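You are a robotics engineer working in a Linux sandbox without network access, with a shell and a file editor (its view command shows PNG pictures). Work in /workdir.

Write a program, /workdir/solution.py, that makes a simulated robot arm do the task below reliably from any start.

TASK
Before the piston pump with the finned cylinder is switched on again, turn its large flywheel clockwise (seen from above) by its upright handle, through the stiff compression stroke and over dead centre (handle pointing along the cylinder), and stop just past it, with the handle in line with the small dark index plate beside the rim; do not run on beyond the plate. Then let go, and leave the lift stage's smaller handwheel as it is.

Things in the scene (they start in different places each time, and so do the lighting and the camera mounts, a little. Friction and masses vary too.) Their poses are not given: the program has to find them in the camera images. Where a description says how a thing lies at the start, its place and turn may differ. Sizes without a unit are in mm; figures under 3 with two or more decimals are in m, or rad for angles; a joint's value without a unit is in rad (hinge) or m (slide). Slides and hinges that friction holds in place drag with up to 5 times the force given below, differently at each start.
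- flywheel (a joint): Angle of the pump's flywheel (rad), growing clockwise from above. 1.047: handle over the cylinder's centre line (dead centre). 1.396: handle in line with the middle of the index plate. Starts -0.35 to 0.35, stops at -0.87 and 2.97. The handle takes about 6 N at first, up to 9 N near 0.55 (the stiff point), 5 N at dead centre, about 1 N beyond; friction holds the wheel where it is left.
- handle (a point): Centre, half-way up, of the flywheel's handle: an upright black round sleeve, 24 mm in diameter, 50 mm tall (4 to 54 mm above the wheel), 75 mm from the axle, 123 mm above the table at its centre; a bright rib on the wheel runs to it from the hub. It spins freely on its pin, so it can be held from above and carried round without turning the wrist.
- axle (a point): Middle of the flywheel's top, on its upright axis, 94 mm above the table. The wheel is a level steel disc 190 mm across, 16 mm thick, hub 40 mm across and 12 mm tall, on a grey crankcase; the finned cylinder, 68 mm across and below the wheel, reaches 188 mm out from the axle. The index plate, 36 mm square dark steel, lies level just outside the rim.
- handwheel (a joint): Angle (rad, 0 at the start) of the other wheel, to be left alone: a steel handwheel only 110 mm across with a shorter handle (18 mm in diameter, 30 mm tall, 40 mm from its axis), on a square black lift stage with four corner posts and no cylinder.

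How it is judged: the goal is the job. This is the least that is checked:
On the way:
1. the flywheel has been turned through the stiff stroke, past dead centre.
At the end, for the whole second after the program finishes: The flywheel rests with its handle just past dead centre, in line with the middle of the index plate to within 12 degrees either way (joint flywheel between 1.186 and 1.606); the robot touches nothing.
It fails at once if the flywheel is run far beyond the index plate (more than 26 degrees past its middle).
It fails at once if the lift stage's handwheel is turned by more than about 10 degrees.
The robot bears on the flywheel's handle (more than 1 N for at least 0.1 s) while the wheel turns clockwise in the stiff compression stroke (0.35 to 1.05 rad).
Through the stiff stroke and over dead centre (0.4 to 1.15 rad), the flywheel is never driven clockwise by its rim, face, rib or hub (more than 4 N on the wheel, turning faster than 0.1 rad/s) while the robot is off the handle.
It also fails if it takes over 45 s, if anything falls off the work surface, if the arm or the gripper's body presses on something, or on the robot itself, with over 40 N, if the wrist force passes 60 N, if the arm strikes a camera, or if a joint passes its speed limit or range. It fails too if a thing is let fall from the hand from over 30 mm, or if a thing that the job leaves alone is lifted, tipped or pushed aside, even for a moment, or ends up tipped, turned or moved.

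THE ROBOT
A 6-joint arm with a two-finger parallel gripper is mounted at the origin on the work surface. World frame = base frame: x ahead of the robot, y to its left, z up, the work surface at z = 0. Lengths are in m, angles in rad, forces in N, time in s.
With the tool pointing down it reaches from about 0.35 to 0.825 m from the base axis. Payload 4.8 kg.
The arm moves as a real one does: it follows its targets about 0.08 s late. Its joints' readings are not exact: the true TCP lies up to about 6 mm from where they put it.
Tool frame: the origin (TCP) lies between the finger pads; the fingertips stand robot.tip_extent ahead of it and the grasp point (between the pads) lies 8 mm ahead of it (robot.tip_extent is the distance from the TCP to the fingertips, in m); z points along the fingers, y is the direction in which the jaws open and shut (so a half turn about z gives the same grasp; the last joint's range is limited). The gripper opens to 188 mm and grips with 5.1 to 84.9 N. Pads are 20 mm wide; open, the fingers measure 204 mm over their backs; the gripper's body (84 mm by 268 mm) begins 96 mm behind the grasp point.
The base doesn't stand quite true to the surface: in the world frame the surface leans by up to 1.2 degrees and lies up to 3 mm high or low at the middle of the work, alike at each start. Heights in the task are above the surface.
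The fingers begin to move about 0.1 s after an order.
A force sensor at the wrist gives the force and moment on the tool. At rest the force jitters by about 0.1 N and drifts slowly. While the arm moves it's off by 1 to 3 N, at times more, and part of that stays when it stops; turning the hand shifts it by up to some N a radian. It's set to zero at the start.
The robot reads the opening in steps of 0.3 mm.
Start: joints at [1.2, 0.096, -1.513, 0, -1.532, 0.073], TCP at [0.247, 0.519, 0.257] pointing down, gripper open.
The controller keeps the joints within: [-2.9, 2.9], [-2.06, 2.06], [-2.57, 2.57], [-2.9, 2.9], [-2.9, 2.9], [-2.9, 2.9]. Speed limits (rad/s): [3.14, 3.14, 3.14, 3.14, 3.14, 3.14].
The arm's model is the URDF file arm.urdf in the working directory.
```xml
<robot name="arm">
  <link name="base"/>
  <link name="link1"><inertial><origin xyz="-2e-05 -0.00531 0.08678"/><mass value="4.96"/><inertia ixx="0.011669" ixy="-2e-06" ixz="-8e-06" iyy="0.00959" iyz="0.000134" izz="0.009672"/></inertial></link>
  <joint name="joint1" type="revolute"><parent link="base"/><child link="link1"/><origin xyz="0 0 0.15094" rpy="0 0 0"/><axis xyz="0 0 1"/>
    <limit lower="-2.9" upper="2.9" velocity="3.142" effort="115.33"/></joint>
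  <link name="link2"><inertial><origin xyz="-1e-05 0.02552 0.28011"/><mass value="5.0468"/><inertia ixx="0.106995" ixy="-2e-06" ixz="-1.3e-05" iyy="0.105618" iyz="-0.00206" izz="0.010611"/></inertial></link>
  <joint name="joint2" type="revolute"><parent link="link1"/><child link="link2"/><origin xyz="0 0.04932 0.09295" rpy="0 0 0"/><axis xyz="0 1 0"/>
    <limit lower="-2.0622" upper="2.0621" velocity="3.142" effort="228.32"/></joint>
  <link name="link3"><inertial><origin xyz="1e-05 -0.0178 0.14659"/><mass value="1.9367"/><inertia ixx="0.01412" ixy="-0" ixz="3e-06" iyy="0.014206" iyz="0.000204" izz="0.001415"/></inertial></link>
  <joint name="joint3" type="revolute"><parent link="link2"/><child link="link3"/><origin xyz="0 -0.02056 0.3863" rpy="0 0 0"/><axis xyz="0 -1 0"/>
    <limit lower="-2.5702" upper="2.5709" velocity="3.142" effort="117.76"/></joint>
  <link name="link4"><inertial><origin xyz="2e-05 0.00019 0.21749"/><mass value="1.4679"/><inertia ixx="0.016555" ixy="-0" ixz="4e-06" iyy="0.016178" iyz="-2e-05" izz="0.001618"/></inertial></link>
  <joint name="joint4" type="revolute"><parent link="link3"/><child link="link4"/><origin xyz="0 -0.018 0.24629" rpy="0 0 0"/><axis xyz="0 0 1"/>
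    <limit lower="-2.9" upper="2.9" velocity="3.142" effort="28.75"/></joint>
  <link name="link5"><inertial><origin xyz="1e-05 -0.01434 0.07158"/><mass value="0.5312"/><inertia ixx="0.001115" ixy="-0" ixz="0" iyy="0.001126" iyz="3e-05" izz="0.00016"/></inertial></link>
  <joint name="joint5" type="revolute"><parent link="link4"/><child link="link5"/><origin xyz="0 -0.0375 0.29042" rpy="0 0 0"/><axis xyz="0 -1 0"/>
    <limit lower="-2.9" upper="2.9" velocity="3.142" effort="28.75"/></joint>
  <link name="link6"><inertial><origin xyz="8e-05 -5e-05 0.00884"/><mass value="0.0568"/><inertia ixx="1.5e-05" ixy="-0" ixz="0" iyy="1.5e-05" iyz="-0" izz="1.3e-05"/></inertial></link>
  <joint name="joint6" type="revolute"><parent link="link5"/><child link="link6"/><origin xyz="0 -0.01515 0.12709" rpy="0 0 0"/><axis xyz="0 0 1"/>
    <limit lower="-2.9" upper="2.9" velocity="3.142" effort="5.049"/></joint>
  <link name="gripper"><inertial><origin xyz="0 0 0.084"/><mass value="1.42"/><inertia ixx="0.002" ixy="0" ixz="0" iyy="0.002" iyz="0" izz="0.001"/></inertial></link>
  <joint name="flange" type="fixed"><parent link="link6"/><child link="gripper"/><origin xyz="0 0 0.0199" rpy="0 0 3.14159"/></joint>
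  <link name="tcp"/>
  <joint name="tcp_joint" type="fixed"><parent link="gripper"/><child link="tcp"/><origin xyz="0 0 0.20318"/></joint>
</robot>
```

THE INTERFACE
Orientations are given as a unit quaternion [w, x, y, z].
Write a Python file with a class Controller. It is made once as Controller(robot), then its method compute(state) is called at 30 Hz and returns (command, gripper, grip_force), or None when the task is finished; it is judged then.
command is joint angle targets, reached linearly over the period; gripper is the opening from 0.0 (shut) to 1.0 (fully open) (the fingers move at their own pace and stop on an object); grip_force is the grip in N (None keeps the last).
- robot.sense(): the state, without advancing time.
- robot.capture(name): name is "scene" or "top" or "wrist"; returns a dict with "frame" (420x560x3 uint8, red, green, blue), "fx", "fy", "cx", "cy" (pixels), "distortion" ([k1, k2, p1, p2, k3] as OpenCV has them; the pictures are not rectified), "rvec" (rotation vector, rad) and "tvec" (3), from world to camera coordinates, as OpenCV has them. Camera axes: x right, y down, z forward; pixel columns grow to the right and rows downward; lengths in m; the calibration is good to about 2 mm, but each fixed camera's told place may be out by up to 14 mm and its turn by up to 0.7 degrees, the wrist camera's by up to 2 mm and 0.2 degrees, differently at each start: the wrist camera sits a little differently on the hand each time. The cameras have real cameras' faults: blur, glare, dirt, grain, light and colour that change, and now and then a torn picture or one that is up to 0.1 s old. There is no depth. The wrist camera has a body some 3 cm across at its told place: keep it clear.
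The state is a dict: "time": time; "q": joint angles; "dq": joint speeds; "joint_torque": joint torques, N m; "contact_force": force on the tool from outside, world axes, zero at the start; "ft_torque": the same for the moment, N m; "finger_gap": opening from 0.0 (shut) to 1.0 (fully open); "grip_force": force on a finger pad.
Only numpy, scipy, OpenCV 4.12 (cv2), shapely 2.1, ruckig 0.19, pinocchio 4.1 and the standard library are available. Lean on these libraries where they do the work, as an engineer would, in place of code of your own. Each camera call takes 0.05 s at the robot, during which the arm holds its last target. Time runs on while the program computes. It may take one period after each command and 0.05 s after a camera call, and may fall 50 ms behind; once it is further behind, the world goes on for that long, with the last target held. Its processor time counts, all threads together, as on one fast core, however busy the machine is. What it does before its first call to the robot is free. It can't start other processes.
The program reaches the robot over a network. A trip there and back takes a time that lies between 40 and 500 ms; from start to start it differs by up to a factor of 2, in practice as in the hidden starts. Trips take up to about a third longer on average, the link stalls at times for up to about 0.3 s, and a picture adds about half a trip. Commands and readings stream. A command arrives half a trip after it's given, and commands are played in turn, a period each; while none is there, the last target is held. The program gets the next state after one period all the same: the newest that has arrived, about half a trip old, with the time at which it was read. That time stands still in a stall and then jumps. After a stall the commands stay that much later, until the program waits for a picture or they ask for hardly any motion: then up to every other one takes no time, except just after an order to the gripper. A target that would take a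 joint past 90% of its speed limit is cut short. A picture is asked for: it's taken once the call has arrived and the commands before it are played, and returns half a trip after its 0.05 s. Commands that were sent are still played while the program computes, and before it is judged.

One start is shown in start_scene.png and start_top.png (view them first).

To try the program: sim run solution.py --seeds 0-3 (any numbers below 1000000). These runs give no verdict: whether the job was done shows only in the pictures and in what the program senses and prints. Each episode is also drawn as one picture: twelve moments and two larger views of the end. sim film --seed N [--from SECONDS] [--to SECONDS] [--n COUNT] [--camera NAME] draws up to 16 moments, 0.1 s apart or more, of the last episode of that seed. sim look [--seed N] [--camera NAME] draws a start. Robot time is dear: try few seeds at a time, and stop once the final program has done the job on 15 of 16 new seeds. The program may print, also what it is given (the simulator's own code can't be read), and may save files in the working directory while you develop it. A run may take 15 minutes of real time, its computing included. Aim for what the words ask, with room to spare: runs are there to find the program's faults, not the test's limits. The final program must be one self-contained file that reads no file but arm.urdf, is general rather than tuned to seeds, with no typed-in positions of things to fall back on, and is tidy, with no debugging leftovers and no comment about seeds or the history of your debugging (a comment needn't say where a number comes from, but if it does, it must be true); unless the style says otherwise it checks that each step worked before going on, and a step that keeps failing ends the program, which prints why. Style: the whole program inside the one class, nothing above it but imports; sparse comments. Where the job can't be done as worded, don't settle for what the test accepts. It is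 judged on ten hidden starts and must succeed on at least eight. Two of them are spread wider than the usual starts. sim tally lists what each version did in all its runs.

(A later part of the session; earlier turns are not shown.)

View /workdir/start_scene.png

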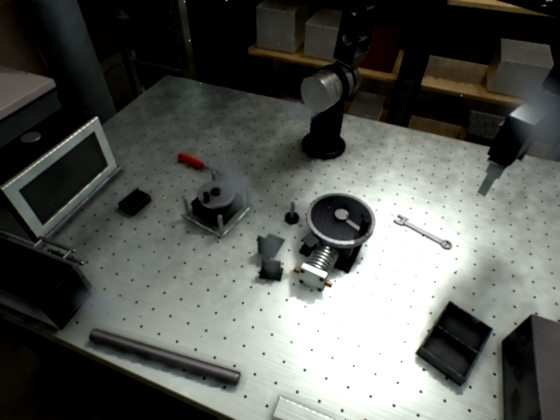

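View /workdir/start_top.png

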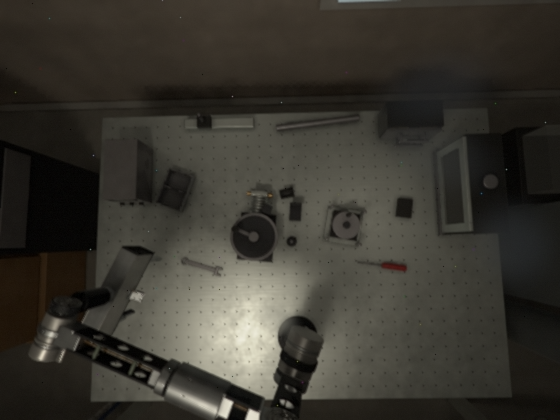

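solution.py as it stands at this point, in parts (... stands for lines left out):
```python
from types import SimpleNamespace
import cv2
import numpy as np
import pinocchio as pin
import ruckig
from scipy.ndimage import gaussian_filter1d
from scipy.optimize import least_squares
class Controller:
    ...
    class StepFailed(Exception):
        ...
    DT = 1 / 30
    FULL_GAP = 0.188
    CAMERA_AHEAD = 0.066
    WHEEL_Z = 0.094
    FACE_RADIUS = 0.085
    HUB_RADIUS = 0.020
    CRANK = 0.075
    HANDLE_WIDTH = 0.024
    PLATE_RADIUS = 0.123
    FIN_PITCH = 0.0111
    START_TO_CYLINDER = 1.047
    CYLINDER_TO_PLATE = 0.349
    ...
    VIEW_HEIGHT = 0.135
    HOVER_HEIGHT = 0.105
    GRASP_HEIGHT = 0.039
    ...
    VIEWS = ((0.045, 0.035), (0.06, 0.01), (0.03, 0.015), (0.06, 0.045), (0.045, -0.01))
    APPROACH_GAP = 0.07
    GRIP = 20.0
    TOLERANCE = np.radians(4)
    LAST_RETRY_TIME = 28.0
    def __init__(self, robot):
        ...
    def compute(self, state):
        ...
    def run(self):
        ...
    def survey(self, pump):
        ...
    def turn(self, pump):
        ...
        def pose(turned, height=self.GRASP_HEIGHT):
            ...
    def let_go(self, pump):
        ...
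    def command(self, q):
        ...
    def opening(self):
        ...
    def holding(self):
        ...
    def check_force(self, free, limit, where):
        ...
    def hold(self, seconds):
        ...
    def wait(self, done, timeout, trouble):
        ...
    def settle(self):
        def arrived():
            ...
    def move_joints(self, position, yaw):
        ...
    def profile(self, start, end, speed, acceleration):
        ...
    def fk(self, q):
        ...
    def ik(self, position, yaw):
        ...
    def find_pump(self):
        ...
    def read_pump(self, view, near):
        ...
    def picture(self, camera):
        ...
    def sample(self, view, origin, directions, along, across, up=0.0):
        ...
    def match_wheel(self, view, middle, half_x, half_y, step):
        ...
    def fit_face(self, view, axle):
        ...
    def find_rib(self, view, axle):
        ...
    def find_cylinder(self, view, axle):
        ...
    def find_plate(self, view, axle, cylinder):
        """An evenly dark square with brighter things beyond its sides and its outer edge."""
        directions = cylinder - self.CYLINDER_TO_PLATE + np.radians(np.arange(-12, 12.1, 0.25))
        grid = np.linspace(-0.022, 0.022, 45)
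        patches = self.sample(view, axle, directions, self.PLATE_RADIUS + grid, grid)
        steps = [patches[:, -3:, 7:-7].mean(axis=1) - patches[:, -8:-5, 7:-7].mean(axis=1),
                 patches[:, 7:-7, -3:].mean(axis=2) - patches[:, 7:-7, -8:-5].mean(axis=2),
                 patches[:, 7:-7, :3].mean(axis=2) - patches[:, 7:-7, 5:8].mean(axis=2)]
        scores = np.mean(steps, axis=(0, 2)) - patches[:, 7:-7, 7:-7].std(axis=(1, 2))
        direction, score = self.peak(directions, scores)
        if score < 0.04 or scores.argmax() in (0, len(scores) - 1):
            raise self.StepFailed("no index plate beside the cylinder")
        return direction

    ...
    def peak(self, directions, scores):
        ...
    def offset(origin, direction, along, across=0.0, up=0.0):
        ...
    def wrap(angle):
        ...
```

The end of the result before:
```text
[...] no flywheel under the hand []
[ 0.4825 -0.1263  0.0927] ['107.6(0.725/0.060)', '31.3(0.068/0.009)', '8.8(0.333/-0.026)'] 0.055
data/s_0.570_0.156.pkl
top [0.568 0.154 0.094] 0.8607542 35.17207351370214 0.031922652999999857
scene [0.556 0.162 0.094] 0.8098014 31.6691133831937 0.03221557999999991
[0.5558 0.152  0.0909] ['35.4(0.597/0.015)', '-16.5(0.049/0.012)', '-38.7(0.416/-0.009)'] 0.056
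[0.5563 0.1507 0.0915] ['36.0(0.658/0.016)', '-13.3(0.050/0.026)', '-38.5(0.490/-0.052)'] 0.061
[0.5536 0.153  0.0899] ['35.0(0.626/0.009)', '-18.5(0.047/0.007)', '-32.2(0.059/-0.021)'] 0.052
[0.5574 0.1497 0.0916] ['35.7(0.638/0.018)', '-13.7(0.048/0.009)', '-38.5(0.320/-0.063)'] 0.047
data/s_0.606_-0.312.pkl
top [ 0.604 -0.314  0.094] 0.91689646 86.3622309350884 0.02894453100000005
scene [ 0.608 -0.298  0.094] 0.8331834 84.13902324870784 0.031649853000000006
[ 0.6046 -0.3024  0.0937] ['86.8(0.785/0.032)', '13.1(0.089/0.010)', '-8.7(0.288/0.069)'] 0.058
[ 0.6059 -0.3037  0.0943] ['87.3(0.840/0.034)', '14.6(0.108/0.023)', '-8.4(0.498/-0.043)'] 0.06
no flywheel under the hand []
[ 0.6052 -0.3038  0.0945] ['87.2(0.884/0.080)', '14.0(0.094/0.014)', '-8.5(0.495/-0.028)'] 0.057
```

```bash
cd /workdir; sed -i 's/if score < 0.04 or/if score < 0.08 or/' solution.py
cat > dev/tail.py <<'E'


import pickle, time as _t
_Base = Controller
class Controller(_Base):
    def __init__(s, robot):
        class R:
            def capture(_, n):
                c = robot.capture(n); s.shots.append((n, s.state['time'], c)); return c
        s.shots=[]; s.log=[]; s.reads=[]
        super().__init__(R())
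    def read_pump(s, v, n):
        try: p = super().read_pump(v, n)
        except s.StepFailed as e:
            print('  read fail', round(s.state['time'],1), e); raise
        print('  read t=%.1f'%s.state['time'], p.axle.round(4), 'handle %.1f plate %.1f joint %.3f'%(np.degrees(p.handle),np.degrees(p.plate),1.396-s.wrap(p.handle-p.plate)))
        return p
    def turn(s, p):
        s.reads.append(vars(p)); return super().turn(p)
    def compute(s, st):
        o = super().compute(st)
        s.log.append((dict(st), s.q.copy(), s.gap))
        if o is None: pickle.dump(dict(shots=s.shots,log=s.log,reads=s.reads), open('/workdir/data/r_%d.pkl'%(_t.time()*1000),'wb'))
        return o
E
cat > dev/forces.py <<'E'
import sys,pickle,glob,numpy as np
sys.path.insert(0,'.')
from solution import Controller
c=Controller(None)
for f in sorted(glob.glob('data/r_*'))[-int(sys.argv[1]):]:
    d=pickle.load(open(f,'rb')); print(f); p=d['reads'][0]
    L=d['log']; idx=[i for i,l in enumerate(L) if l[2]==0]
    for i in range(idx[0]-6,min(len(L),idx[-1]+40),6):
        st,q,g=L[i]; o=[]
        for qq in (q,st['q']):
            v=c.fk(np.array(qq)).translation-p['axle']; a=np.arctan2(v[1],v[0]); o+=[1.396-c.wrap(a-p['plate']),np.hypot(*v[:2])*1e3,v[2]*1e3]
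        F=st['contact_force']; 
        print('t %.2f cmd %.3f %.1f %.1f  act %.3f %.1f %.1f'%(st['time'],*o),' Fr %.1f Ft %.1f Fz %.1f gap %.1f grip %.1f'%(F[0]*np.cos(a)+F[1]*np.sin(a),-F[0]*np.sin(a)+F[1]*np.cos(a),F[2],st['finger_gap']*188,st['grip_force']))
E
cat solution.py dev/tail.py > dev/logged.py; sim run dev/logged.py --seeds 1-2; python3 dev/forces.py 2
```

```text
seed 1: ran (32.31 s)
  peaks (forces smoothed over 0.04 s; joint_speed as a share of its limit): {'wrist_N': 21.31, 'joint_speed': 0.55}
  printed:
      read t=2.4 [ 0.483  -0.1254  0.0926] handle 108.1 plate 9.0 joint -0.334
      read t=3.6 [ 0.4818 -0.1248  0.0921] handle 107.6 plate 8.7 joint -0.331
      read t=14.4 [ 0.4825 -0.1247  0.0926] handle 15.9 plate 8.8 joint 1.273
      read t=15.4 [ 0.4819 -0.1247  0.0923] handle 15.5 plate 8.8 joint 1.279
      read t=22.1 [ 0.4825 -0.1247  0.0926] handle 15.7 plate 8.9 joint 1.276
      read t=23.2 [ 0.4818 -0.1247  0.0922] handle 15.4 plate 8.8 joint 1.280
      read t=29.8 [ 0.4825 -0.1247  0.0925] handle 15.4 plate 8.8 joint 1.281
      read t=30.9 [ 0.4819 -0.1247  0.0923] handle 15.1 plate 8.8 joint 1.286
    Gave up: the handle is -6.4 degrees past the plate's middle
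seed 2: ran (34.25 s)
  peaks (forces smoothed over 0.04 s; joint_speed as a share of its limit): {'wrist_N': 23.11, 'joint_speed': 0.46}
  printed:
      read t=1.9 [0.5554 0.1526 0.091 ] handle 35.3 plate -38.6 joint 0.106
      read t=3.0 [0.5555 0.1528 0.0912] handle 35.3 plate -38.8 joint 0.103
    Turn interrupted: the arm did not reach its target
      read t=15.7 [0.5558 0.1524 0.0914] handle -28.7 plate -38.6 joint 1.223
      read t=16.7 [0.5555 0.1528 0.0912] handle -28.7 plate -38.7 joint 1.221
      read t=23.8 [0.5558 0.1524 0.0913] handle -30.1 plate -38.6 joint 1.248
      read t=24.8 [0.5555 0.1528 0.0915] handle -30.2 plate -38.7 joint 1.247
      read t=31.6 [0.5558 0.1524 0.0915] handle -30.1 plate -38.6 joint 1.246
      read t=32.7 [0.5555 0.1528 0.0913] handle -30.1 plate -38.7 joint 1.247
    Gave up: the handle is -8.6 degrees past the plate's middle
seed 1 drawn, picture: /workdir/pics/film_6_1.png
seed 2 drawn, picture: /workdir/pics/film_6_2.png
2 run
data/r_1799221445237.pkl
t 6.60 cmd -0.332 75.0 39.8  act -0.334 74.9 43.7  Fr 1.7 Ft -1.9 Fz -0.5 gap 70.1 grip 0.0
t 6.80 cmd -0.332 75.0 39.0  act -0.333 74.9 39.3  Fr 1.7 Ft -1.8 Fz -0.4 gap 70.1 grip 0.0
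t 7.00 cmd -0.332 75.0 39.0  act -0.331 75.1 39.0  Fr 1.8 Ft -2.0 Fz 0.1 gap 63.3 grip 0.0
t 7.20 cmd -0.332 75.0 39.0  act -0.312 75.2 39.0  Fr -0.9 Ft -5.3 Fz 2.7 gap 23.7 grip 19.9
t 7.39 cmd -0.324 75.0 39.0  act -0.312 75.1 39.1  Fr -0.2 Ft -5.3 Fz -2.3 gap 23.7 grip 19.9
t 7.60 cmd -0.287 75.0 39.0  act -0.311 75.1 39.0  Fr 0.8 Ft -4.0 Fz 8.6 gap 23.7 grip 19.9
t 7.80 cmd -0.217 75.0 39.0  act -0.309 75.1 38.9  Fr 1.1 Ft -0.4 Fz 11.7 gap 23.7 grip 20.0
t 8.00 cmd -0.129 75.0 39.0  act -0.289 75.1 38.8  Fr 2.9 Ft 6.5 Fz 16.3 gap 23.7 grip 20.1
t 8.20 cmd -0.039 75.0 39.0  act -0.204 75.1 38.8  Fr 4.8 Ft 6.1 Fz 15.4 gap 23.7 grip 20.1
t 8.40 cmd 0.051 75.0 39.0  act -0.117 75.3 38.9  Fr 3.1 Ft 6.3 Fz 16.3 gap 23.7 grip 20.1
t 8.60 cmd 0.141 75.0 39.0  act -0.031 75.4 39.0  Fr 3.4 Ft 7.8 Fz 15.7 gap 23.7 grip 20.1
t 8.80 cmd 0.231 75.0 39.0  act 0.055 75.5 39.0  Fr 0.8 Ft 7.6 Fz 16.3 gap 23.7 grip 20.2
t 9.00 cmd 0.321 75.0 39.0  act 0.142 75.6 39.1  Fr -0.3 Ft 8.4 Fz 16.5 gap 23.7 grip 20.2
t 9.20 cmd 0.411 75.0 39.0  act 0.228 75.6 39.2  Fr 0.1 Ft 8.4 Fz 17.9 gap 23.7 grip 20.1
t 9.39 cmd 0.501 75.0 39.0  act 0.310 75.7 39.2  Fr -1.7 Ft 9.8 Fz 17.0 gap 23.7 grip 20.1
t 9.59 cmd 0.591 75.0 39.0  act 0.396 75.8 39.3  Fr -2.1 Ft 10.0 Fz 18.7 gap 23.7 grip 20.1
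t 9.80 cmd 0.681 75.0 39.0  act 0.486 75.8 39.4  Fr -3.0 Ft 9.7 Fz 19.7 gap 23.7 grip 20.1
t 10.00 cmd 0.771 75.0 39.0  act 0.573 75.7 39.5  Fr -1.0 Ft 10.1 Fz 18.2 gap 23.7 grip 20.0
t 10.20 cmd 0.861 75.0 39.0  act 0.660 75.7 39.5  Fr -1.1 Ft 10.4 Fz 19.1 gap 23.7 grip 20.0
t 10.40 cmd 0.951 75.0 39.0  act 0.748 75.7 39.6  Fr -1.0 Ft 9.8 Fz 17.7 gap 23.7 grip 20.0
t 10.59 cmd 1.041 75.0 39.0  act 0.833 75.6 39.6  Fr -0.2 Ft 9.2 Fz 17.0 gap 23.7 grip 20.0
t 10.80 cmd 1.131 75.0 39.0  act 0.926 75.5 39.7  Fr 0.2 Ft 9.7 Fz 15.7 gap 23.7 grip 20.0
t 11.00 cmd 1.221 75.0 39.0  act 1.020 75.5 39.8  Fr 0.4 Ft 6.7 Fz 15.0 gap 23.7 grip 19.9
t 11.20 cmd 1.306 75.0 39.0  act 1.118 75.4 39.8  Fr 0.2 Ft 6.0 Fz 14.5 gap 23.7 grip 19.9
t 11.39 cmd 1.366 75.0 39.0  act 1.208 75.3 39.9  Fr -0.7 Ft 3.8 Fz 13.6 gap 23.7 grip 19.9
t 11.60 cmd 1.393 75.0 39.0  act 1.268 75.3 39.9  Fr -2.1 Ft 3.7 Fz 14.0 gap 23.7 grip 19.9
t 11.79 cmd 1.396 75.0 39.0  act 1.290 75.3 39.9  Fr -1.8 Ft 3.2 Fz 13.9 gap 23.7 grip 19.9
t 11.99 cmd 1.396 75.0 39.0  act 1.292 75.2 39.7  Fr -2.0 Ft 1.2 Fz 4.7 gap 24.4 grip 0.0
t 12.20 cmd 1.396 75.0 39.1  act 1.332 74.5 37.6  Fr -2.8 Ft 0.9 Fz 0.5 gap 65.0 grip 0.0
t 12.40 cmd 1.396 75.0 48.3  act 1.373 73.8 37.5  Fr -2.8 Ft -0.1 Fz -0.1 gap 69.8 grip 0.0
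t 12.60 cmd 1.396 75.0 75.0  act 1.387 73.8 50.5  Fr -2.7 Ft 0.8 Fz -0.4 gap 70.1 grip 0.0
t 12.80 cmd 1.396 75.0 99.2  act 1.398 75.1 82.2  Fr -2.5 Ft -0.2 Fz 0.4 gap 70.1 grip 0.0
t 13.00 cmd 1.396 75.0 105.0  act 1.400 75.3 102.6  Fr -2.8 Ft -0.7 Fz 1.3 gap 70.1 grip 0.0
t 13.20 cmd 1.387 72.2 106.2  act 1.397 74.8 104.8  Fr -2.9 Ft 0.0 Fz -0.1 gap 70.1 grip 0.0
t 13.40 cmd 1.269 48.8 115.6  act 1.380 70.1 110.4  Fr -1.3 Ft -0.5 Fz -0.4 gap 106.0 grip 0.0
t 13.60 cmd 0.226 17.5 128.0  act 1.185 39.7 121.8  Fr -2.5 Ft -0.7 Fz -0.4 gap 154.1 grip 0.0
t 13.80 cmd -0.975 34.4 134.0  act -0.316 18.6 133.6  Fr -1.5 Ft 2.3 Fz -0.1 gap 187.0 grip 0.0
t 14.00 cmd -1.064 40.8 135.0  act -1.037 38.8 137.9  Fr 1.6 Ft 2.0 Fz 0.5 gap 188.0 grip 0.0
t 14.20 cmd -1.064 40.8 135.0  act -1.076 42.0 136.2  Fr 1.0 Ft 1.0 Fz 0.1 gap 188.0 grip 0.0
t 14.53 cmd -1.064 40.6 135.0  act -1.045 39.0 135.6  Fr 1.3 Ft 1.2 Fz -0.2 gap 188.0 grip 0.0
t 14.72 cmd -1.056 30.4 135.3  act -1.055 38.8 135.3  Fr 1.7 Ft 1.4 Fz 1.3 gap 188.0 grip 0.0
t 14.93 cmd -1.039 14.2 135.3  act -1.083 27.3 134.4  Fr 1.3 Ft 1.7 Fz -0.0 gap 188.0 grip 0.0
t 15.12 cmd -1.035 11.8 135.3  act -1.082 11.6 134.7  Fr 0.9 Ft 1.5 Fz 0.0 gap 188.0 grip 0.0
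t 15.32 cmd -1.035 11.8 135.3  act -1.218 10.3 135.1  Fr 1.4 Ft 0.9 Fz -0.4 gap 188.0 grip 0.0
t 15.64 cmd -0.942 10.7 134.8  act -1.148 11.2 135.2  Fr 1.5 Ft 1.4 Fz -0.3 gap 188.0 grip 0.0
t 15.84 cmd 0.890 15.3 128.8  act -0.961 10.5 135.0  Fr 1.4 Ft 2.2 Fz -0.1 gap 171.4 grip 0.0
t 16.04 cmd 1.235 50.6 115.7  act 0.760 14.0 128.7  Fr -2.5 Ft 1.0 Fz -0.6 gap 124.0 grip 0.0
t 16.24 cmd 1.268 72.8 106.1  act 1.233 50.9 115.0  Fr -0.4 Ft 1.7 Fz -1.0 gap 76.9 grip 0.0
t 16.44 cmd 1.270 74.9 105.1  act 1.263 72.2 105.2  Fr -1.7 Ft 0.5 Fz -0.3 gap 70.1 grip 0.0
t 16.63 cmd 1.270 74.9 104.7  act 1.269 74.6 105.1  Fr -2.4 Ft 0.4 Fz 0.1 gap 70.1 grip 0.0
t 16.84 cmd 1.270 74.9 99.4  act 1.272 75.4 105.1  Fr -2.5 Ft 0.4 Fz -0.2 gap 70.1 grip 0.0
t 17.04 cmd 1.270 74.9 88.1  act 1.279 76.6 99.8  Fr -2.4 Ft 0.2 Fz 0.3 gap 70.1 grip 0.0
t 17.24 cmd 1.270 74.9 76.1  act 1.273 75.4 86.4  Fr -2.4 Ft -0.2 Fz -0.6 gap 70.1 grip 0.0
t 17.44 cmd 1.270 74.9 64.1  act 1.270 75.0 73.9  Fr -2.5 Ft 0.2 Fz 0.3 gap 70.1 grip 0.0
t 17.63 cmd 1.270 74.9 52.1  act 1.270 74.9 62.2  Fr -2.7 Ft 0.2 Fz -0.0 gap 70.1 grip 0.0
t 17.84 cmd 1.270 74.9 42.2  act 1.270 74.9 49.7  Fr -2.0 Ft 0.6 Fz 0.3 gap 70.1 grip 0.0
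t 18.04 cmd 1.270 74.9 39.2  act 1.269 74.8 41.0  Fr -2.2 Ft 0.6 Fz -0.3 gap 70.1 grip 0.0
t 18.24 cmd 1.270 74.9 39.1  act 1.270 74.9 39.2  Fr -2.3 Ft 0.0 Fz 0.4 gap 70.1 grip 0.0
t 18.44 cmd 1.270 74.9 39.1  act 1.270 74.9 39.2  Fr -2.4 Ft 0.0 Fz 0.4 gap 45.7 grip 0.0
t 18.63 cmd 1.271 74.9 39.1  act 1.290 74.9 39.3  Fr -1.5 Ft -3.1 Fz -2.0 gap 23.7 grip 20.0
t 18.83 cmd 1.293 74.8 39.1  act 1.291 74.8 39.3  Fr -1.2 Ft -1.2 Fz -0.1 gap 23.7 grip 20.0
t 19.04 cmd 1.338 74.8 39.1  act 1.291 74.9 39.2  Fr -3.1 Ft -0.2 Fz 10.1 gap 23.7 grip 20.0
t 19.24 cmd 1.377 74.8 39.1  act 1.291 74.9 39.1  Fr -2.2 Ft 0.9 Fz 10.2 gap 23.7 grip 20.0
t 19.44 cmd 1.390 74.8 39.1  act 1.291 74.9 39.2  Fr -1.9 Ft 2.6 Fz 10.1 gap 23.7 grip 20.0
t 19.64 cmd 1.390 74.8 39.1  act 1.294 74.9 39.2  Fr -2.2 Ft 2.6 Fz 10.2 gap 23.7 grip 20.0
t 19.84 cmd 1.390 74.8 39.1  act 1.309 74.8 37.6  Fr -2.7 Ft 0.0 Fz 0.4 gap 40.3 grip 0.0
t 20.03 cmd 1.390 74.8 41.4  act 1.353 74.6 37.4  Fr -2.4 Ft 0.1 Fz -0.3 gap 69.1 grip 0.0
t 20.23 cmd 1.390 74.8 60.6  act 1.382 74.1 40.6  Fr -2.5 Ft 0.9 Fz -0.6 gap 70.1 grip 0.0
t 20.43 cmd 1.390 74.8 89.0  act 1.391 74.4 62.8  Fr -1.7 Ft 0.8 Fz -1.5 gap 70.1 grip 0.0
t 20.64 cmd 1.390 74.8 104.1  act 1.395 75.1 93.5  Fr -3.4 Ft 0.4 Fz 0.7 gap 70.1 grip 0.0
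t 20.83 cmd 1.389 74.6 105.2  act 1.391 74.9 104.7  Fr -2.8 Ft -0.4 Fz 0.4 gap 70.1 grip 0.0
t 21.03 cmd 1.348 63.7 109.9  act 1.389 74.5 105.7  Fr -2.5 Ft 0.1 Fz -1.1 gap 78.2 grip 0.0
t 21.24 cmd 1.008 30.2 122.4  act 1.328 59.7 114.0  Fr -2.2 Ft -0.6 Fz -1.4 gap 126.0 grip 0.0
t 21.44 cmd -0.695 24.4 132.1  act 0.840 24.9 127.5  Fr -2.3 Ft 0.0 Fz 0.3 gap 174.4 grip 0.0
t 21.64 cmd -1.046 40.1 135.0  act -0.854 29.6 136.4  Fr 0.7 Ft 1.2 Fz 0.4 gap 187.6 grip 0.0
t 21.83 cmd -1.060 41.2 135.1  act -1.057 41.5 137.5  Fr 1.4 Ft 1.2 Fz 0.6 gap 188.0 grip 0.0
t 22.03 cmd -1.060 41.2 135.1  act -1.065 42.0 136.0  Fr 1.3 Ft 1.2 Fz -0.3 gap 188.0 grip 0.0
t 22.38 cmd -1.058 38.3 135.2  act -1.039 39.5 135.7  Fr 1.4 Ft 1.5 Fz 0.1 gap 188.0 grip 0.0
t 22.57 cmd -1.044 21.5 135.4  act -1.090 38.1 133.9  Fr 3.0 Ft 0.8 Fz 0.3 gap 188.0 grip 0.0
t 22.77 cmd -1.034 11.9 135.2  act -1.012 16.0 134.7  Fr -0.9 Ft 0.5 Fz 1.1 gap 188.0 grip 0.0
t 22.97 cmd -1.034 11.8 135.2  act -1.176 10.4 134.8  Fr 1.3 Ft 0.9 Fz 0.3 gap 188.0 grip 0.0
t 23.18 cmd -1.033 11.7 135.2  act -1.228 10.6 135.1  Fr 1.4 Ft 0.7 Fz 0.0 gap 188.0 grip 0.0
t 23.49 cmd -0.252 7.5 133.0  act -1.053 11.0 135.2  Fr 1.0 Ft 1.9 Fz -0.1 gap 181.2 grip 0.0
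t 23.69 cmd 1.165 32.4 122.7  act 0.213 9.1 131.0  Fr -0.9 Ft 1.8 Fz 0.1 gap 136.2 grip 0.0
t 23.89 cmd 1.263 65.2 109.5  act 1.185 40.4 118.7  Fr -2.0 Ft 0.3 Fz 0.1 gap 87.7 grip 0.0
t 24.09 cmd 1.272 74.8 105.1  act 1.262 69.4 106.4  Fr -1.7 Ft 0.7 Fz -0.4 gap 70.5 grip 0.0
t 24.29 cmd 1.272 74.9 105.0  act 1.269 74.6 104.9  Fr -2.4 Ft 0.2 Fz 0.4 gap 70.1 grip 0.0
t 24.49 cmd 1.272 74.9 101.9  act 1.272 75.0 104.9  Fr -2.2 Ft 0.4 Fz -0.1 gap 70.1 grip 0.0
t 24.69 cmd 1.272 74.9 92.1  act 1.283 77.1 102.8  Fr -2.1 Ft 0.6 Fz 0.5 gap 70.1 grip 0.0
t 24.89 cmd 1.272 74.9 80.1  act 1.275 75.7 89.6  Fr -2.1 Ft 0.2 Fz -0.3 gap 70.1 grip 0.0
t 25.09 cmd 1.272 74.9 68.1  act 1.272 75.1 76.8  Fr -1.6 Ft 0.2 Fz 0.7 gap 70.1 grip 0.0
t 25.29 cmd 1.272 74.9 56.1  act 1.271 75.0 64.7  Fr -2.1 Ft 0.2 Fz 0.6 gap 70.1 grip 0.0
t 25.48 cmd 1.272 74.9 44.8  act 1.271 74.9 53.1  Fr -2.4 Ft 0.0 Fz -0.1 gap 70.1 grip 0.0
t 25.69 cmd 1.272 74.9 39.5  act 1.271 74.8 42.4  Fr -1.9 Ft 0.3 Fz -0.3 gap 70.1 grip 0.0
t 25.88 cmd 1.272 74.9 39.1  act 1.271 74.9 39.2  Fr -2.2 Ft 0.4 Fz -0.1 gap 70.1 grip 0.0
t 26.08 cmd 1.272 74.9 39.1  act 1.272 75.0 39.1  Fr -2.2 Ft 0.3 Fz 0.2 gap 58.6 grip 0.0
t 26.28 cmd 1.273 74.9 39.1  act 1.295 74.8 39.3  Fr -0.1 Ft 0.9 Fz -2.2 gap 23.7 grip 20.0
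t 26.48 cmd 1.285 74.9 39.1  act 1.295 74.9 39.3  Fr -0.5 Ft -0.3 Fz -1.2 gap 23.7 grip 20.0
t 26.69 cmd 1.324 74.8 39.1  act 1.295 74.9 39.1  Fr -2.8 Ft 0.8 Fz 7.4 gap 23.7 grip 20.0
t 26.89 cmd 1.369 74.8 39.1  act 1.294 74.9 39.1  Fr -2.9 Ft 1.2 Fz 9.8 gap 23.7 grip 20.0
t 27.09 cmd 1.389 74.8 39.1  act 1.295 74.9 39.1  Fr -2.2 Ft 2.8 Fz 10.0 gap 23.7 grip 20.0
t 27.29 cmd 1.390 74.8 39.1  act 1.300 74.9 39.1  Fr -2.0 Ft 2.9 Fz 9.6 gap 23.7 grip 20.0
t 27.48 cmd 1.390 74.8 39.1  act 1.304 74.7 37.7  Fr -2.7 Ft 1.0 Fz -1.7 gap 28.8 grip 0.0
t 27.69 cmd 1.390 74.8 39.6  act 1.350 74.8 37.4  Fr -1.5 Ft -0.4 Fz 0.0 gap 67.4 grip 0.0
t 27.89 cmd 1.390 74.8 52.0  act 1.379 74.3 39.2  Fr -2.5 Ft 0.5 Fz -0.6 gap 70.1 grip 0.0
t 28.08 cmd 1.390 74.8 79.9  act 1.388 74.0 54.9  Fr -2.0 Ft 0.0 Fz -0.5 gap 70.1 grip 0.0
t 28.28 cmd 1.390 74.8 101.5  act 1.393 75.0 86.0  Fr -2.6 Ft -1.0 Fz 0.6 gap 70.1 grip 0.0
t 28.49 cmd 1.390 74.8 105.1  act 1.394 75.2 103.4  Fr -1.9 Ft -0.1 Fz 0.8 gap 70.1 grip 0.0
data/r_1799221447488.pkl
t 5.99 cmd 0.105 75.0 39.8  act 0.104 75.0 45.1  Fr -0.6 Ft -0.1 Fz -0.3 gap 70.1 grip 0.0
t 6.19 cmd 0.105 75.0 39.0  act 0.104 75.0 39.4  Fr -0.6 Ft -0.1 Fz -0.0 gap 70.1 grip 0.0
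t 6.39 cmd 0.105 75.0 39.0  act 0.104 75.1 39.1  Fr -0.5 Ft -0.5 Fz -0.0 gap 68.4 grip 0.0
t 6.59 cmd 0.105 75.0 39.0  act 0.108 75.1 39.1  Fr -1.0 Ft 3.6 Fz -1.5 gap 26.1 grip 7.4
t 6.78 cmd 0.110 75.0 39.0  act 0.124 75.1 39.2  Fr -0.1 Ft -3.3 Fz -1.3 gap 23.7 grip 20.0
t 6.99 cmd 0.142 75.0 39.0  act 0.124 75.0 39.2  Fr -0.7 Ft -3.3 Fz 0.9 gap 23.7 grip 20.0
t 7.19 cmd 0.206 75.0 39.0  act 0.125 75.1 39.1  Fr -1.0 Ft -1.1 Fz 9.7 gap 23.7 grip 20.0
t 7.38 cmd 0.293 75.0 39.0  act 0.125 75.0 39.0  Fr -1.0 Ft 0.7 Fz 9.8 gap 23.7 grip 20.1
t 7.59 cmd 0.383 75.0 39.0  act 0.127 75.0 39.1  Fr 0.7 Ft 7.1 Fz 11.4 gap 23.7 grip 20.1
t 7.79 cmd 0.473 75.0 39.0  act 0.130 75.0 39.0  Fr 2.2 Ft 17.0 Fz 12.0 gap 23.7 grip 20.1
t 7.99 cmd 0.563 75.0 39.0  act 0.200 75.0 39.1  Fr 1.7 Ft 17.2 Fz 11.9 gap 23.7 grip 20.1
t 8.19 cmd 0.653 75.0 39.0  act 0.288 75.1 39.1  Fr 1.1 Ft 16.2 Fz 12.2 gap 23.7 grip 20.1
t 8.39 cmd 0.743 75.0 39.0  act 0.374 75.1 39.1  Fr 2.2 Ft 16.6 Fz 10.6 gap 23.7 grip 20.1
t 8.59 cmd 0.833 75.0 39.0  act 0.461 75.1 39.1  Fr 3.5 Ft 16.6 Fz 11.3 gap 23.7 grip 20.1
t 8.79 cmd 0.923 75.0 39.0  act 0.548 75.0 39.1  Fr 6.0 Ft 16.6 Fz 10.8 gap 23.7 grip 20.1
t 8.99 cmd 1.013 75.0 39.0  act 0.637 75.0 39.2  Fr 7.7 Ft 16.9 Fz 8.3 gap 23.7 grip 20.1
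t 9.19 cmd 1.103 75.0 39.0  act 0.731 74.9 39.2  Fr 11.9 Ft 16.9 Fz 4.7 gap 23.7 grip 20.1
t 9.39 cmd 1.193 75.0 39.0  act 0.829 74.8 39.2  Fr 14.1 Ft 15.4 Fz 3.7 gap 23.7 grip 20.1
t 9.59 cmd 1.282 75.0 39.0  act 0.941 74.7 39.3  Fr 15.6 Ft 13.8 Fz 1.6 gap 23.7 grip 20.0
t 9.79 cmd 1.351 75.0 39.0  act 1.046 74.7 39.2  Fr 12.7 Ft 10.9 Fz 3.2 gap 23.7 grip 20.0
t 9.99 cmd 1.388 75.0 39.0  act 1.120 74.6 39.2  Fr 14.3 Ft 11.1 Fz 2.4 gap 23.7 grip 20.0
t 10.19 cmd 1.396 75.0 39.0  act 1.194 74.6 39.2  Fr 13.5 Ft 9.5 Fz 2.1 gap 23.7 grip 20.0
t 10.39 cmd 1.396 75.0 39.0  act 1.226 74.6 39.2  Fr 11.7 Ft 9.6 Fz 3.1 gap 23.7 grip 20.0
t 10.59 cmd 1.396 75.0 39.0  act 1.227 74.6 39.2  Fr 11.9 Ft 9.4 Fz 3.2 gap 23.7 grip 20.0
t 10.79 cmd 1.396 75.0 39.0  act 1.227 74.6 39.2  Fr 11.9 Ft 9.4 Fz 3.1 gap 23.7 grip 20.0
t 10.99 cmd 1.396 75.0 39.0  act 1.227 74.6 39.2  Fr 12.1 Ft 9.5 Fz 3.1 gap 23.7 grip 20.0
t 11.19 cmd 1.396 75.0 39.0  act 1.227 74.6 39.2  Fr 12.0 Ft 9.4 Fz 3.1 gap 23.7 grip 20.0
t 11.39 cmd 1.396 75.0 39.0  act 1.227 74.6 39.2  Fr 11.9 Ft 9.3 Fz 3.1 gap 23.7 grip 20.0
t 11.59 cmd 1.396 75.0 39.0  act 1.227 74.6 39.2  Fr 11.9 Ft 9.4 Fz 3.1 gap 23.7 grip 20.0
t 11.79 cmd 1.396 75.0 39.0  act 1.227 74.6 39.2  Fr 11.9 Ft 9.5 Fz 3.2 gap 23.7 grip 20.0
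t 11.99 cmd 1.396 75.0 39.0  act 1.227 74.6 39.2  Fr 11.9 Ft 9.3 Fz 3.2 gap 23.7 grip 20.0
t 12.19 cmd 1.396 75.0 39.0  act 1.227 74.6 39.2  Fr 11.8 Ft 9.5 Fz 3.1 gap 23.7 grip 20.0
t 12.39 cmd 1.396 75.0 39.0  act 1.227 74.6 39.2  Fr 12.0 Ft 9.3 Fz 3.2 gap 23.7 grip 20.0
t 12.59 cmd 1.396 75.0 39.0  act 1.227 74.6 39.2  Fr 12.0 Ft 9.3 Fz 3.1 gap 23.7 grip 20.0
t 12.79 cmd 1.396 75.0 39.0  act 1.227 74.6 39.2  Fr 11.9 Ft 9.3 Fz 3.1 gap 23.7 grip 20.0
t 12.99 cmd 1.396 75.0 39.0  act 1.227 74.6 39.2  Fr 12.1 Ft 9.3 Fz 3.2 gap 23.7 grip 20.0
t 13.19 cmd 1.396 75.0 39.0  act 1.227 74.6 39.2  Fr 12.0 Ft 9.3 Fz 3.0 gap 23.7 grip 20.0
t 13.39 cmd 1.396 75.0 39.0  act 1.227 74.6 39.2  Fr 12.0 Ft 9.4 Fz 3.2 gap 23.7 grip 20.0
t 13.59 cmd 1.396 75.0 39.0  act 1.326 66.8 34.9  Fr -1.3 Ft -3.1 Fz -2.7 gap 44.0 grip 0.0
t 13.79 cmd 1.396 75.0 41.3  act 1.392 74.2 36.7  Fr -0.4 Ft -2.5 Fz -0.3 gap 69.4 grip 0.0
t 13.99 cmd 1.396 75.0 60.5  act 1.418 74.0 39.7  Fr -1.0 Ft -1.7 Fz -0.9 gap 70.1 grip 0.0
t 14.19 cmd 1.396 75.0 88.9  act 1.415 74.6 62.1  Fr -1.2 Ft -1.8 Fz 0.6 gap 70.1 grip 0.0
t 14.39 cmd 1.396 75.0 104.0  act 1.403 75.6 91.8  Fr -0.3 Ft -1.7 Fz -0.1 gap 70.1 grip 0.0
t 14.59 cmd 1.395 74.7 105.1  act 1.402 75.7 104.5  Fr -1.5 Ft -1.1 Fz 0.7 gap 70.1 grip 0.0
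t 14.79 cmd 1.283 56.3 110.7  act 1.404 75.0 105.0  Fr -0.5 Ft -2.3 Fz -0.8 gap 76.5 grip 0.0
t 14.99 cmd 0.183 20.4 124.7  act 1.236 53.5 114.4  Fr -0.8 Ft -3.0 Fz -0.5 gap 121.9 grip 0.0
t 15.19 cmd -1.011 37.6 134.0  act -0.065 22.0 128.9  Fr 0.2 Ft 2.0 Fz -1.0 gap 170.4 grip 0.0
t 15.39 cmd -1.064 40.8 135.0  act -1.019 42.2 136.9  Fr -0.7 Ft 2.2 Fz 0.8 gap 187.6 grip 0.0
t 15.59 cmd -1.064 40.8 135.0  act -1.079 42.2 135.7  Fr -0.1 Ft 1.6 Fz 0.3 gap 188.0 grip 0.0
t 15.94 cmd -1.062 38.5 135.0  act -1.057 41.2 135.4  Fr 0.1 Ft 1.1 Fz 0.3 gap 188.0 grip 0.0
t 16.14 cmd -1.046 19.7 135.2  act -1.063 37.7 134.6  Fr 2.6 Ft 2.1 Fz -0.3 gap 188.0 grip 0.0
t 16.34 cmd -1.040 11.3 135.3  act -1.037 17.4 134.9  Fr -0.8 Ft 0.9 Fz 1.0 gap 188.0 grip 0.0
t 16.54 cmd -1.040 11.3 135.3  act -1.003 8.6 135.1  Fr -2.7 Ft 1.8 Fz 0.3 gap 188.0 grip 0.0
t 17.01 cmd -1.022 11.1 135.2  act -1.025 11.1 135.2  Fr -0.7 Ft 1.4 Fz -0.2 gap 188.0 grip 0.0
t 17.21 cmd 0.495 12.3 129.9  act -1.026 11.1 135.2  Fr -0.6 Ft 1.6 Fz -0.2 gap 179.9 grip 0.0
t 17.41 cmd 1.133 49.1 115.6  act 0.546 11.4 129.1  Fr -1.7 Ft 2.0 Fz 0.6 gap 134.1 grip 0.0
t 17.60 cmd 1.218 73.7 105.8  act 1.123 50.2 114.5  Fr 1.1 Ft 0.1 Fz 1.3 gap 87.7 grip 0.0
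t 17.81 cmd 1.222 75.2 105.2  act 1.249 75.1 105.1  Fr -2.6 Ft 1.2 Fz -0.7 gap 70.1 grip 0.0
t 18.01 cmd 1.222 75.2 105.0  act 1.234 75.9 105.5  Fr -1.4 Ft -1.0 Fz -0.0 gap 70.1 grip 0.0
t 18.20 cmd 1.222 75.2 100.9  act 1.233 76.0 105.2  Fr -1.0 Ft -1.2 Fz 0.3 gap 70.1 grip 0.0
t 18.41 cmd 1.222 75.2 90.2  act 1.211 77.5 102.8  Fr -1.0 Ft -1.0 Fz 1.0 gap 70.1 grip 0.0
t 18.61 cmd 1.222 75.2 78.2  act 1.215 75.9 89.8  Fr -1.2 Ft -1.5 Fz -0.1 gap 70.1 grip 0.0
t 18.81 cmd 1.222 75.2 66.2  act 1.218 75.3 76.9  Fr -0.8 Ft -0.8 Fz 0.5 gap 70.1 grip 0.0
t 18.97 cmd 1.222 75.2 54.2  act 1.219 75.2 67.3  Fr -1.3 Ft -0.7 Fz -0.3 gap 70.1 grip 0.0
t 19.21 cmd 1.222 75.2 43.5  act 1.220 75.1 60.0  Fr -1.4 Ft -1.1 Fz 0.6 gap 70.1 grip 0.0
t 19.41 cmd 1.222 75.2 39.4  act 1.222 75.2 50.3  Fr -1.3 Ft -1.3 Fz -0.9 gap 70.1 grip 0.0
t 19.61 cmd 1.222 75.2 39.2  act 1.223 75.1 41.2  Fr -1.0 Ft -1.6 Fz -0.2 gap 70.1 grip 0.0
t 19.81 cmd 1.222 75.2 39.2  act 1.221 75.2 39.2  Fr -1.1 Ft -1.2 Fz -0.0 gap 70.1 grip 0.0
t 20.01 cmd 1.222 75.2 39.2  act 1.221 75.3 39.2  Fr -1.0 Ft -1.3 Fz -0.0 gap 55.2 grip 0.0
t 20.21 cmd 1.222 75.2 39.2  act 1.226 75.3 39.3  Fr -2.0 Ft -0.9 Fz 0.4 gap 23.7 grip 20.0
t 20.41 cmd 1.234 75.2 39.2  act 1.225 75.3 39.3  Fr -1.5 Ft -1.3 Fz 0.2 gap 23.7 grip 20.0
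t 20.61 cmd 1.276 75.2 39.2  act 1.226 75.3 39.2  Fr -1.9 Ft -0.7 Fz 5.7 gap 23.7 grip 20.0
t 20.81 cmd 1.335 75.2 39.2  act 1.225 75.2 39.1  Fr 0.2 Ft 0.8 Fz 10.0 gap 23.7 grip 20.0
t 21.01 cmd 1.380 75.2 39.2  act 1.226 75.0 39.2  Fr 6.2 Ft 6.0 Fz 6.4 gap 23.7 grip 20.0
t 21.21 cmd 1.395 75.2 39.2  act 1.233 75.0 39.2  Fr 7.6 Ft 9.8 Fz 3.6 gap 23.7 grip 20.0
t 21.41 cmd 1.395 75.2 39.2  act 1.250 74.9 39.2  Fr 8.6 Ft 9.2 Fz 3.2 gap 23.7 grip 20.0
t 21.61 cmd 1.395 75.2 39.2  act 1.263 73.3 38.7  Fr -2.0 Ft 3.8 Fz 4.8 gap 26.4 grip 2.0
t 21.81 cmd 1.395 75.2 39.3  act 1.394 71.8 36.1  Fr -1.2 Ft -1.5 Fz -0.9 gap 65.7 grip 0.0
t 22.01 cmd 1.395 75.2 48.5  act 1.398 76.1 38.1  Fr -0.1 Ft -1.0 Fz -0.1 gap 69.8 grip 0.0
t 22.21 cmd 1.395 75.2 75.2  act 1.438 74.7 47.7  Fr -0.8 Ft -1.6 Fz -0.4 gap 70.1 grip 0.0
t 22.41 cmd 1.395 75.2 99.4  act 1.413 76.2 78.1  Fr -0.4 Ft -1.9 Fz 1.1 gap 70.1 grip 0.0
t 22.61 cmd 1.395 75.2 105.2  act 1.407 76.6 101.3  Fr -0.3 Ft -1.9 Fz 1.0 gap 70.1 grip 0.0
t 22.81 cmd 1.372 70.5 106.6  act 1.406 75.9 105.0  Fr -1.0 Ft -1.5 Fz -0.1 gap 70.1 grip 0.0
t 23.01 cmd 1.020 35.6 117.7  act 1.346 69.6 109.4  Fr 0.5 Ft -2.4 Fz -0.1 gap 98.2 grip 0.0
t 23.21 cmd -0.744 27.7 130.9  act 0.880 32.3 121.6  Fr 0.2 Ft -0.7 Fz -0.3 gap 146.0 grip 0.0
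t 23.41 cmd -1.058 40.5 135.1  act -0.841 36.2 134.9  Fr 3.8 Ft 2.3 Fz 0.2 gap 185.6 grip 0.0
t 23.61 cmd -1.061 40.7 135.2  act -1.075 43.3 136.4  Fr -0.4 Ft 1.1 Fz 0.1 gap 188.0 grip 0.0
t 23.81 cmd -1.061 40.6 135.2  act -1.067 42.7 135.6  Fr -0.2 Ft 1.9 Fz 0.4 gap 188.0 grip 0.0
t 24.16 cmd -1.052 30.1 135.2  act -1.057 40.8 135.4  Fr -0.0 Ft 1.5 Fz 0.4 gap 188.0 grip 0.0
t 24.36 cmd -1.042 12.6 135.2  act -1.053 28.4 134.7  Fr -0.5 Ft 2.5 Fz -0.3 gap 188.0 grip 0.0
t 24.56 cmd -1.042 11.3 135.2  act -1.008 9.7 135.1  Fr -1.8 Ft 1.2 Fz 0.3 gap 188.0 grip 0.0
t 24.76 cmd -1.042 11.3 135.2  act -1.009 8.5 135.3  Fr -0.7 Ft 1.5 Fz -0.0 gap 188.0 grip 0.0
t 25.06 cmd -0.688 9.0 133.9  act -1.021 9.4 135.3  Fr -0.4 Ft 1.6 Fz -0.2 gap 188.0 grip 0.0
t 25.32 cmd 1.021 29.4 123.1  act -1.036 10.6 135.2  Fr -0.6 Ft 1.5 Fz -0.5 gap 157.8 grip 0.0
t 25.52 cmd 1.222 66.1 109.0  act 0.320 11.9 128.9  Fr -2.5 Ft 0.0 Fz 1.0 gap 109.7 grip 0.0
t 25.72 cmd 1.247 75.2 105.3  act 1.110 51.0 113.4  Fr 1.3 Ft -0.4 Fz 1.1 gap 72.1 grip 0.0
t 25.92 cmd 1.247 75.2 105.3  act 1.256 74.4 105.1  Fr 2.1 Ft -2.9 Fz -0.7 gap 70.1 grip 0.0
t 26.12 cmd 1.247 75.2 104.5  act 1.248 75.5 105.5  Fr -1.1 Ft -1.4 Fz 0.1 gap 70.1 grip 0.0
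t 26.32 cmd 1.247 75.2 97.9  act 1.246 75.8 105.0  Fr -1.4 Ft -1.8 Fz -0.2 gap 70.1 grip 0.0
t 26.52 cmd 1.247 75.2 86.3  act 1.234 76.8 99.0  Fr -0.9 Ft -1.3 Fz 0.2 gap 70.1 grip 0.0
t 26.72 cmd 1.247 75.2 74.3  act 1.247 75.9 85.4  Fr -1.1 Ft -1.1 Fz -0.1 gap 70.1 grip 0.0
t 26.92 cmd 1.247 75.2 62.3  act 1.252 75.7 73.0  Fr -1.7 Ft -1.4 Fz -0.2 gap 70.1 grip 0.0
t 27.12 cmd 1.247 75.2 50.3  act 1.253 75.7 60.9  Fr -1.5 Ft -1.2 Fz -0.6 gap 70.1 grip 0.0
t 27.32 cmd 1.247 75.2 41.4  act 1.249 75.3 48.9  Fr -1.0 Ft -0.7 Fz -0.3 gap 70.1 grip 0.0
t 27.52 cmd 1.247 75.2 39.3  act 1.247 75.1 40.8  Fr -1.0 Ft -1.0 Fz -0.3 gap 70.1 grip 0.0
t 27.72 cmd 1.247 75.2 39.3  act 1.246 75.2 39.3  Fr -1.1 Ft -1.1 Fz 0.4 gap 70.1 grip 0.0
t 27.92 cmd 1.247 75.2 39.3  act 1.247 75.3 39.4  Fr -1.1 Ft -1.2 Fz 0.1 gap 42.0 grip 0.0
t 28.12 cmd 1.249 75.2 39.3  act 1.249 75.3 39.4  Fr -1.1 Ft -1.6 Fz 0.1 gap 23.7 grip 20.0
t 28.32 cmd 1.270 75.2 39.3  act 1.249 75.3 39.4  Fr -1.0 Ft -1.4 Fz 1.3 gap 23.7 grip 20.0
t 28.52 cmd 1.319 75.2 39.3  act 1.249 75.3 39.3  Fr -1.1 Ft -0.6 Fz 8.6 gap 23.7 grip 20.0
t 28.72 cmd 1.369 75.2 39.3  act 1.250 75.2 39.3  Fr 2.7 Ft 2.0 Fz 9.4 gap 23.7 grip 20.0
t 28.92 cmd 1.393 75.2 39.3  act 1.251 75.1 39.3  Fr 6.3 Ft 6.3 Fz 5.3 gap 23.7 grip 20.0
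t 29.12 cmd 1.395 75.2 39.3  act 1.251 75.0 39.3  Fr 9.4 Ft 8.3 Fz 3.3 gap 23.7 grip 20.0
t 29.32 cmd 1.395 75.2 39.3  act 1.252 75.0 39.4  Fr 9.2 Ft 8.8 Fz 3.3 gap 23.7 grip 20.0
t 29.52 cmd 1.395 75.2 39.3  act 1.323 71.0 36.2  Fr 0.1 Ft -1.8 Fz -1.4 gap 36.9 grip 0.0
t 29.72 cmd 1.395 75.2 40.5  act 1.391 74.3 36.9  Fr -1.3 Ft -1.6 Fz 0.4 gap 68.8 grip 0.0
t 29.92 cmd 1.395 75.2 56.3  act 1.412 75.4 39.1  Fr -1.0 Ft -1.9 Fz -1.2 gap 70.1 grip 0.0
t 30.12 cmd 1.395 75.2 84.8  act 1.421 75.0 57.2  Fr -0.6 Ft -1.7 Fz -0.3 gap 70.1 grip 0.0
t 30.32 cmd 1.395 75.2 103.3  act 1.404 75.9 87.9  Fr 0.0 Ft -1.2 Fz -0.2 gap 70.1 grip 0.0
t 30.52 cmd 1.395 75.2 105.3  act 1.402 76.1 104.3  Fr -1.0 Ft -1.3 Fz 0.6 gap 70.1 grip 0.0
```

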